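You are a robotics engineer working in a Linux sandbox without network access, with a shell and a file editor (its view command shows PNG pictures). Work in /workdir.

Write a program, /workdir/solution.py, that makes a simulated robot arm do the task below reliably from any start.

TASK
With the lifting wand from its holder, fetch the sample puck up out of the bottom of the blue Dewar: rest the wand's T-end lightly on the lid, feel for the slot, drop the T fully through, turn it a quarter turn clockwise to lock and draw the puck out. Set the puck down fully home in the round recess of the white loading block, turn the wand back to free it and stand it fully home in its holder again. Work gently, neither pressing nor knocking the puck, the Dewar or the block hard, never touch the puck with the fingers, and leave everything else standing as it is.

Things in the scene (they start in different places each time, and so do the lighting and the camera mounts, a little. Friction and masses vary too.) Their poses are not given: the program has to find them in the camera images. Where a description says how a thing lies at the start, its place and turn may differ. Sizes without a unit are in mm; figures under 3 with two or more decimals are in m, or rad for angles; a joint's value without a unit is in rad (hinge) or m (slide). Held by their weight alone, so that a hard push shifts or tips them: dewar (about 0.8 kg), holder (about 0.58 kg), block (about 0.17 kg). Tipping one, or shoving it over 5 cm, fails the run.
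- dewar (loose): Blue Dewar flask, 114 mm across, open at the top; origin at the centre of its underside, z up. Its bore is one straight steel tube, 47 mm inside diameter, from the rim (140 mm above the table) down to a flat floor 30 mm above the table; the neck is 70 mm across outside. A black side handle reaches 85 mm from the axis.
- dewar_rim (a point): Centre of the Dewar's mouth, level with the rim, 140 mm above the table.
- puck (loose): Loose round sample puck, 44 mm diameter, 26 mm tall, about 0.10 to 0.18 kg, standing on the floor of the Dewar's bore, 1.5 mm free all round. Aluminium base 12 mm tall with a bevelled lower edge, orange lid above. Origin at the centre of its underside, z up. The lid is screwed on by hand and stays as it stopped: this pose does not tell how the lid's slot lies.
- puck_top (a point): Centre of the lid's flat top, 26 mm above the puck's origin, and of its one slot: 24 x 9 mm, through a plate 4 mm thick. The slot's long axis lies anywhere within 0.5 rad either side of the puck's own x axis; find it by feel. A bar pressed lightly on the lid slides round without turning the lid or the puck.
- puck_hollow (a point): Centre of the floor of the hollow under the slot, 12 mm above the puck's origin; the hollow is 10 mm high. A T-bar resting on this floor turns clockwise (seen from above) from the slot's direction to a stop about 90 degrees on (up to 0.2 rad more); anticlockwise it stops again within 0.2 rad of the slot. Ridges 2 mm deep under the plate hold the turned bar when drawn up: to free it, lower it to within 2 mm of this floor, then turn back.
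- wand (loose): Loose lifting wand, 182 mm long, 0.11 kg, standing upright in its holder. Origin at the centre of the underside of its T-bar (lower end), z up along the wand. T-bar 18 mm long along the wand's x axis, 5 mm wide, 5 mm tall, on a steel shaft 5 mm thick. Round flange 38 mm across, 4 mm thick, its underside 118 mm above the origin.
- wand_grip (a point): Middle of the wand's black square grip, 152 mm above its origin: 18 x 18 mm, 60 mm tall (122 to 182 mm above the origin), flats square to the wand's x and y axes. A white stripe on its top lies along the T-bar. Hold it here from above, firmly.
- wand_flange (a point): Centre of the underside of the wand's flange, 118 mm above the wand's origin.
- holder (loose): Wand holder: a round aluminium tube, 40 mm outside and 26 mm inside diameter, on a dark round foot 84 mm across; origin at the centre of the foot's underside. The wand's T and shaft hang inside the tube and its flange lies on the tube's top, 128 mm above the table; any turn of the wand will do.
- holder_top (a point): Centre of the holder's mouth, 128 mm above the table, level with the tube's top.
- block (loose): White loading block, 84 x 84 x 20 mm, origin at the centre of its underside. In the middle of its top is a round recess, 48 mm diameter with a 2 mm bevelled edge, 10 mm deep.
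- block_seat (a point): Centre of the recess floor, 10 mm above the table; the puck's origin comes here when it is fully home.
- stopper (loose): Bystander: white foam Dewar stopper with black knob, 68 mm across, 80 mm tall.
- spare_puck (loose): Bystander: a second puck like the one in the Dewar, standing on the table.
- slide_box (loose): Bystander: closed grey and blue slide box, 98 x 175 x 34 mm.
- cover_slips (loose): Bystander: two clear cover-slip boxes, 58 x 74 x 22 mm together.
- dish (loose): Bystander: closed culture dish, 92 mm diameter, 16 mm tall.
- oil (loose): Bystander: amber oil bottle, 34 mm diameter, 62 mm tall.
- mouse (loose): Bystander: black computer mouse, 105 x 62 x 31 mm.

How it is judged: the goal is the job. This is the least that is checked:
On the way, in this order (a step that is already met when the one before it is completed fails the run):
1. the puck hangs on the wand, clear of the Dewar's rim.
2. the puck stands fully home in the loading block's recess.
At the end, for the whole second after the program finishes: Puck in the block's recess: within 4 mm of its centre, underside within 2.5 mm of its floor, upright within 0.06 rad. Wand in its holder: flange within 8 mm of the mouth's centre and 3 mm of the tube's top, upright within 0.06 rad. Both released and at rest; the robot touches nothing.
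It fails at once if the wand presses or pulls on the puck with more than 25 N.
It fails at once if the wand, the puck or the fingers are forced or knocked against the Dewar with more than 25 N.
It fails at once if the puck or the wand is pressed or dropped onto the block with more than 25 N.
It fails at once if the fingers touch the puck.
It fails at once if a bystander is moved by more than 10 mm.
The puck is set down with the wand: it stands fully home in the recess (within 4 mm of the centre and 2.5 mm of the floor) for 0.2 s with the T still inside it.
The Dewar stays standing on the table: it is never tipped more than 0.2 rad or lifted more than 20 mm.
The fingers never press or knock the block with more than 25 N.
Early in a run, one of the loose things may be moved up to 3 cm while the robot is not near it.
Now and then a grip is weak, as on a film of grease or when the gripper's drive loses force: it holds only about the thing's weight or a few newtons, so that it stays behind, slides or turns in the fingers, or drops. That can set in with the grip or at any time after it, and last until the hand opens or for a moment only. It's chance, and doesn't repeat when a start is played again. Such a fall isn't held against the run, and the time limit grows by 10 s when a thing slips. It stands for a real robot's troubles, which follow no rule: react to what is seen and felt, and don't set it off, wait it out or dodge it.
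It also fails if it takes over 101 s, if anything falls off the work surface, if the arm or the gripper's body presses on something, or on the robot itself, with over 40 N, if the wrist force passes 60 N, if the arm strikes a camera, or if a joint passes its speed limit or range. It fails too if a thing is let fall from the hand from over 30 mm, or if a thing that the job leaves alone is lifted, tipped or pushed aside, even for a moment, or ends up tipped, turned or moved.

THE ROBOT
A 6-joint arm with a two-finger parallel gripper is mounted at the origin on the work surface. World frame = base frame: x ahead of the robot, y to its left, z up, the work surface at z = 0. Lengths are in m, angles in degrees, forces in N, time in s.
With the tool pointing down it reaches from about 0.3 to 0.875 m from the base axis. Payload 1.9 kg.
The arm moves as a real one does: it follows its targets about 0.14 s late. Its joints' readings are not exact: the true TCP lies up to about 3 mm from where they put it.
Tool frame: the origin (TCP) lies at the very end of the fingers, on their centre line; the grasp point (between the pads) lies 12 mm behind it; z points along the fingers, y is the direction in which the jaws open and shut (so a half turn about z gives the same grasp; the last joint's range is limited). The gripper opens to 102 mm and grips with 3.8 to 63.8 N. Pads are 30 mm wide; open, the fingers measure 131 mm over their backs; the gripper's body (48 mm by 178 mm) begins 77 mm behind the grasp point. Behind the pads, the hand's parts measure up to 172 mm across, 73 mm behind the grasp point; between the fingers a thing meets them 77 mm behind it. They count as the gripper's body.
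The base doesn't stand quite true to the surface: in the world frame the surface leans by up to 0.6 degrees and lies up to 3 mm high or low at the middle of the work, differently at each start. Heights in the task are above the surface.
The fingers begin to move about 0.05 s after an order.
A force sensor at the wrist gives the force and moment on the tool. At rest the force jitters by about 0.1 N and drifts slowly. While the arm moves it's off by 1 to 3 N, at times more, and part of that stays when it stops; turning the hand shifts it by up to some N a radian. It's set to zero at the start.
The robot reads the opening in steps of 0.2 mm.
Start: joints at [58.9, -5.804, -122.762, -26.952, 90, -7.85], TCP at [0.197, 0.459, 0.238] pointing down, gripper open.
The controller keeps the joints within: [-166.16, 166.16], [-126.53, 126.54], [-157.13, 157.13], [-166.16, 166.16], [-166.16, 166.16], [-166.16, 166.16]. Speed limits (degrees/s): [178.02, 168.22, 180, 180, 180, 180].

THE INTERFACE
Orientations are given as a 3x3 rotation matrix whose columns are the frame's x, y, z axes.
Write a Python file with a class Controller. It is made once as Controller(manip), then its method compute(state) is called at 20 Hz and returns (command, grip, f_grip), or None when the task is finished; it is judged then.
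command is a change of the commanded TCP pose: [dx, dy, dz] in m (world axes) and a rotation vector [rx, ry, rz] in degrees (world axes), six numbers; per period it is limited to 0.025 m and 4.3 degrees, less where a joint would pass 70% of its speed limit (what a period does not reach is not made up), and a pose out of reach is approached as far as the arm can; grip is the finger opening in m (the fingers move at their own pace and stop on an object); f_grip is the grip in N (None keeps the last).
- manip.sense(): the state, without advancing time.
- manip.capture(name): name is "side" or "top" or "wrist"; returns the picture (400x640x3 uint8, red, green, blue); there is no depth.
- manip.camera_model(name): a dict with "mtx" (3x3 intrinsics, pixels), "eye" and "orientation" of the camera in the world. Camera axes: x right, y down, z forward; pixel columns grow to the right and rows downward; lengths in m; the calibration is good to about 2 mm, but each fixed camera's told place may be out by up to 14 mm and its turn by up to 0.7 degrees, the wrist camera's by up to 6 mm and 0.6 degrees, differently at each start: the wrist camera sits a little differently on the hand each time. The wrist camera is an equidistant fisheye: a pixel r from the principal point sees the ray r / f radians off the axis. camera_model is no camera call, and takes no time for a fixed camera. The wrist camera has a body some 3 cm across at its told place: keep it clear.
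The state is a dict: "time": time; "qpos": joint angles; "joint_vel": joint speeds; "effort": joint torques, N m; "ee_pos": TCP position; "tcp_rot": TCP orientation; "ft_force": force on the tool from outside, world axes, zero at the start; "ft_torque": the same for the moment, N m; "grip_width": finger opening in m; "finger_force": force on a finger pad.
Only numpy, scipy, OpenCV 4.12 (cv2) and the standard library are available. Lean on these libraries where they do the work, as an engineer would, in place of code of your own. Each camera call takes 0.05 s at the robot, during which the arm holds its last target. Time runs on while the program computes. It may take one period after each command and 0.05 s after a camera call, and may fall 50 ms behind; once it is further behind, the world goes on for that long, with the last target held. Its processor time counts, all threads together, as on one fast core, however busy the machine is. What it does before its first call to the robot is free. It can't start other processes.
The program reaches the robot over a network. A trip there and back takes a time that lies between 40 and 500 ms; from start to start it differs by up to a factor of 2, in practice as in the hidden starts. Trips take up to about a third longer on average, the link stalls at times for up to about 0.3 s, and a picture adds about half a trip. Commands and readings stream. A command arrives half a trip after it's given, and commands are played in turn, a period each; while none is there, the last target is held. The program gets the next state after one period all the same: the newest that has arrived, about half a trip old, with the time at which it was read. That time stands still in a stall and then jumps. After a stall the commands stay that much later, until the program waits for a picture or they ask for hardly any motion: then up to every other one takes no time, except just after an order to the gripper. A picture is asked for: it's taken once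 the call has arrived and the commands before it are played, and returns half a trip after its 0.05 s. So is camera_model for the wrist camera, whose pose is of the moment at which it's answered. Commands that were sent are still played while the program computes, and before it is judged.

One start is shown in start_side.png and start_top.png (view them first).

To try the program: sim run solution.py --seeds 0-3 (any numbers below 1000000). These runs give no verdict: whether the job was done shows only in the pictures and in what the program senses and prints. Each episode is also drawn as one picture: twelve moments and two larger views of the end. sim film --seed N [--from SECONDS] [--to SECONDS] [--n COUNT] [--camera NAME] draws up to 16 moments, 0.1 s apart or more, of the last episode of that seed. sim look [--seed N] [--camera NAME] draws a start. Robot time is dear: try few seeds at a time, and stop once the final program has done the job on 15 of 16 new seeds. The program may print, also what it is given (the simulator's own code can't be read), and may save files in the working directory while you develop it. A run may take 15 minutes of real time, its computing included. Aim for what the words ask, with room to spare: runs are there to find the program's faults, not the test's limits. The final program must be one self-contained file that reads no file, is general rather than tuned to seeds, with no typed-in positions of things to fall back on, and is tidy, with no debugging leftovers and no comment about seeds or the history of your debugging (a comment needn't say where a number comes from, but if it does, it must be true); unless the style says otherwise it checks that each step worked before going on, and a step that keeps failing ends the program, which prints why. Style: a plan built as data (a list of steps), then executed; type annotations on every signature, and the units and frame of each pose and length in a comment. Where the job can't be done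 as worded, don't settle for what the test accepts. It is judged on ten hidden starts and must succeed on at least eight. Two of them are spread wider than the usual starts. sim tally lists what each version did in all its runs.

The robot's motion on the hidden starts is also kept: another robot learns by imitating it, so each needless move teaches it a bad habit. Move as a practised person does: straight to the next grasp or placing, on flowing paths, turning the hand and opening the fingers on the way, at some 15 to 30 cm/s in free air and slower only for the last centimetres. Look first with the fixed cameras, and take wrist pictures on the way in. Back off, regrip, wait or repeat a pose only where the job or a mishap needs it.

View /workdir/start_side.png

View /workdir/start_top.png

```bash
cd /workdir; ls -la; sim --help; sim run --help; sim look --help; sim film --help; nproc; python3 -c "import cv2,scipy,numpy;print(cv2.__version__,scipy.__version__,numpy.__version__)"; python3 --version
```

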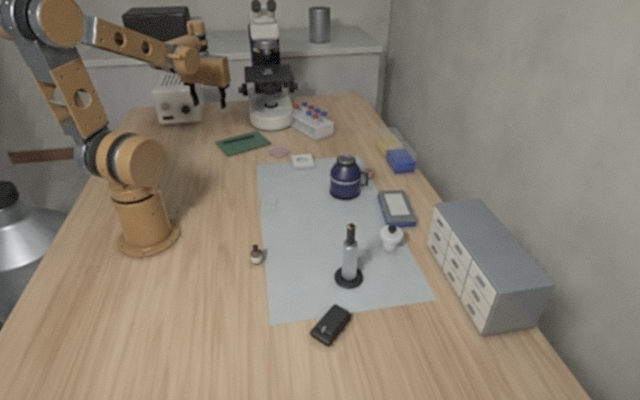

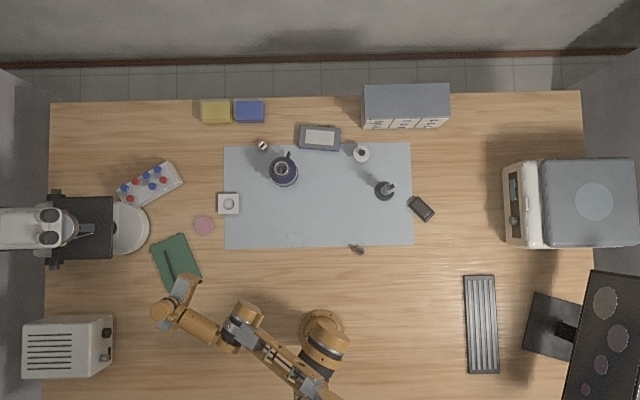

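```text
total 692
drwxr-xr-x  3 agent agent   4096 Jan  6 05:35 .
drwxr-xr-x 23 root  root    4096 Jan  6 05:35 ..
drwxr-xr-x  2 agent agent   4096 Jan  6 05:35 pics
-rw-r--r--  1 agent agent 339139 Jan  1  1970 start_side.png
-rw-r--r--  1 agent agent 352675 Jan  1  1970 start_top.png
usage: sim [-h] {run,look,film,tally} ...

positional arguments:
  {run,look,film,tally}

options:
  -h, --help            show this help message and exit
usage: sim run [-h] [--seeds SEEDS] [--film] program

positional arguments:
  program

options:
  -h, --help     show this help message and exit
  --seeds SEEDS
  --film
usage: sim look [-h] [--seed SEED] [--camera CAMERA]

options:
  -h, --help       show this help message and exit
  --seed SEED
  --camera CAMERA
usage: sim film [-h] [--seed SEED] [--from START] [--to STOP] [--n N]
                [--camera CAMERA]

options:
  -h, --help       show this help message and exit
  --seed SEED
  --from START
  --to STOP
  --n N
  --camera CAMERA
4
4.12.0 1.16.1 2.3.5
Python 3.13.15
```

```bash
cd /workdir; for s in 0 1 2 3; do sim look --seed $s; done; sim look --seed 0 --camera wrist; ls -la pics; sim tally
```

```text
picture: /workdir/pics/look_1.png
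picture: /workdir/pics/look_2.png
picture: /workdir/pics/look_3.png
picture: /workdir/pics/look_4.png
picture: /workdir/pics/look_5.png
total 1648
drwxr-xr-x 2 agent agent   4096 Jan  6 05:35 .
drwxr-xr-x 3 agent agent   4096 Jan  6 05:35 ..
-rw-r--r-- 1 agent agent 348295 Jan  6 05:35 look_1.png
-rw-r--r-- 1 agent agent 343546 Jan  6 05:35 look_2.png
-rw-r--r-- 1 agent agent 344654 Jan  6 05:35 look_3.png
-rw-r--r-- 1 agent agent 336432 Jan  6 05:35 look_4.png
-rw-r--r-- 1 agent agent 293893 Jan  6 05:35 look_5.png
no runs yet
```

```bash
cd /workdir; mkdir -p data dev; cat > dev/cap.py <<'E'
import numpy as np, cv2, pickle, time, os
class Controller:
    def __init__(s, m):
        s.m=m
    def compute(s, st):
        d={'st':st}
        for n in ('top','side','wrist'):
            d[n]=s.m.capture(n); d[n+'_m']=s.m.camera_model(n)
            print(n, s.m.sense()['time'])
        k=len([f for f in os.listdir('/workdir/data') if f.startswith('cap')])
        pickle.dump(d,open('/workdir/data/cap_%d.pkl'%(time.time()*1000),'wb'))
        np.set_printoptions(precision=4,suppress=True)
        print({k:v for k,v in d.items() if k not in('top','side','wrist')})
        return None
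E
sim run dev/cap.py --seeds 0-1; ls data pics
```

```bash
cd /workdir; python3 -c "
import cv2,numpy as np
I=[cv2.imread(f'pics/look_{i}.png') for i in range(1,6)]
print([i.shape for i in I])
cv2.imwrite('dev/m.png',np.vstack([np.hstack(I[:2]),np.hstack(I[2:4]),np.hstack([I[4],I[4]*0])]))"
```

View /workdir/dev/m.png

```text
seed 0: ran (1.96 s)
  peaks (forces smoothed over 0.04 s; joint_speed as a share of its limit): {'wrist_N': 0.02, 'joint_speed': 0.0}
  printed:
    top 0.15
    side 0.325
    wrist 0.6167
    {'st': {'time': 0.0, 'qpos': array([  58.8987,   -5.8039, -122.8059,  -26.9169,   90.0003,   -7.8532]), 'joint_vel': array([ 0.0452, -0.0195, -0.0697, -0.0235, -0.0724, -0.0039]), 'effort': array([ -0.0112, -18.7325,  19.2572,  -4.4959,  -0.0054,   0.0014]), 'ee_pos': array([0.1971, 0.459 , 0.2379]), 'tcp_rot': array([[ 0.3947,  0.9188, -0.0008],
           [ 0.9188, -0.3947, -0.0013],
           [-0.0015, -0.0002, -1.    ]]), 'ft_force': array([0., 0., 0.]), 'ft_torque': array([-0.0001, -0.001 ,  0.0006]), 'finger_force': 0.0, 'grip_width': 0.101848}, 'top_m': {'mtx': array([[408.239 ,   0.    , 319.5426],
           [  0.    , 408.239 , 196.3535],
           [  0.    ,   0.    ,   1.    ]]), 'eye': array([ 0.4098, -0.023 ,  1.7247]), 'orientation': array([[-0.013 , -0.9945,  0.1036],
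           [-0.9999,  0.0135,  0.0039],
           [-0.0053, -0.1035, -0.9946]])}, 'side_m': {'mtx': array([[387.367 ,   0.    , 324.8038],
           [  0.    , 387.367 , 193.7506],
           [  0.    ,   0.    ,   1.    ]]), 'eye': array([ 0.3884, -1.0253,  0.7882]), 'orientation': array([[ 0.9838, -0.098 ,  0.1501],
           [-0.1792, -0.5384,  0.8234],
           [ 0.0002, -0.837 , -0.5473]])}, 'wrist_m': {'mtx': array([[350.0974,   0.    , 322.2091],
           [  0.    , 350.0974, 195.4301],
           [  0.    ,   0.    ,   1.    ]]), 'eye': array([0.22  , 0.5236, 0.4086]), 'orientation': array([[ 0.9189, -0.3831, -0.0944],
           [-0.3945, -0.8924, -0.2189],
           [-0.0004,  0.2384, -0.9712]])}}
seed 1: ran (1.91 s)
  peaks (forces smoothed over 0.04 s; joint_speed as a share of its limit): {'wrist_N': 0.02, 'joint_speed': 0.0}
  printed:
    top 0.1333
    side 0.3083
    wrist 0.5667
    {'st': {'time': 0.0, 'qpos': array([  58.9006,   -5.7806, -122.8085,  -26.9185,   90.0009,   -7.8487]), 'joint_vel': array([-0.0203,  0.0161, -0.077 ,  0.0094,  0.0864,  0.0841]), 'effort': array([ -0.1436, -15.5357,  19.3382,  -4.5056,  -0.0056,   0.0032]), 'ee_pos': array([0.1971, 0.459 , 0.2377]), 'tcp_rot': array([[ 0.3948,  0.9188, -0.001 ],
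           [ 0.9188, -0.3948, -0.0016],
           [-0.0019, -0.0003, -1.    ]]), 'ft_force': array([0., 0., 0.]), 'ft_torque': array([0.0117, 0.0078, 0.0044]), 'finger_force': 0.0, 'grip_width': 0.101848}, 'top_m': {'mtx': array([[408.239 ,   0.    , 319.5426],
           [  0.    , 408.239 , 196.3535],
           [  0.    ,   0.    ,   1.    ]]), 'eye': array([0.3965, 0.0012, 1.7381]), 'orientation': array([[-0.0199, -0.9945,  0.1026],
           [-0.9998,  0.0207,  0.0067],
           [-0.0088, -0.1025, -0.9947]])}, 'side_m': {'mtx': array([[387.367 ,   0.    , 324.8038],
           [  0.    , 387.367 , 193.7506],
           [  0.    ,   0.    ,   1.    ]]), 'eye': array([ 0.3947, -1.007 ,  0.8084]), 'orientation': array([[ 0.9789, -0.1418,  0.1474],
           [-0.2017, -0.55  ,  0.8104],
           [-0.0339, -0.823 , -0.567 ]])}, 'wrist_m': {'mtx': array([[350.0974,   0.    , 322.2091],
           [  0.    , 350.0974, 195.4301],
           [  0.    ,   0.    ,   1.    ]]), 'eye': array([0.22  , 0.5236, 0.4084]), 'orientation': array([[ 0.9189, -0.383 , -0.0946],
           [-0.3945, -0.8923, -0.2193],
           [-0.0004,  0.2388, -0.9711]])}}
2 run
data:
cap_1799213756478.pkl
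cap_1799213756542.pkl

pics:
look_1.png
look_2.png
look_3.png
look_4.png
look_5.png
```

```text
[(400, 640, 3), (400, 640, 3), (400, 640, 3), (400, 640, 3), (400, 640, 3)]
```

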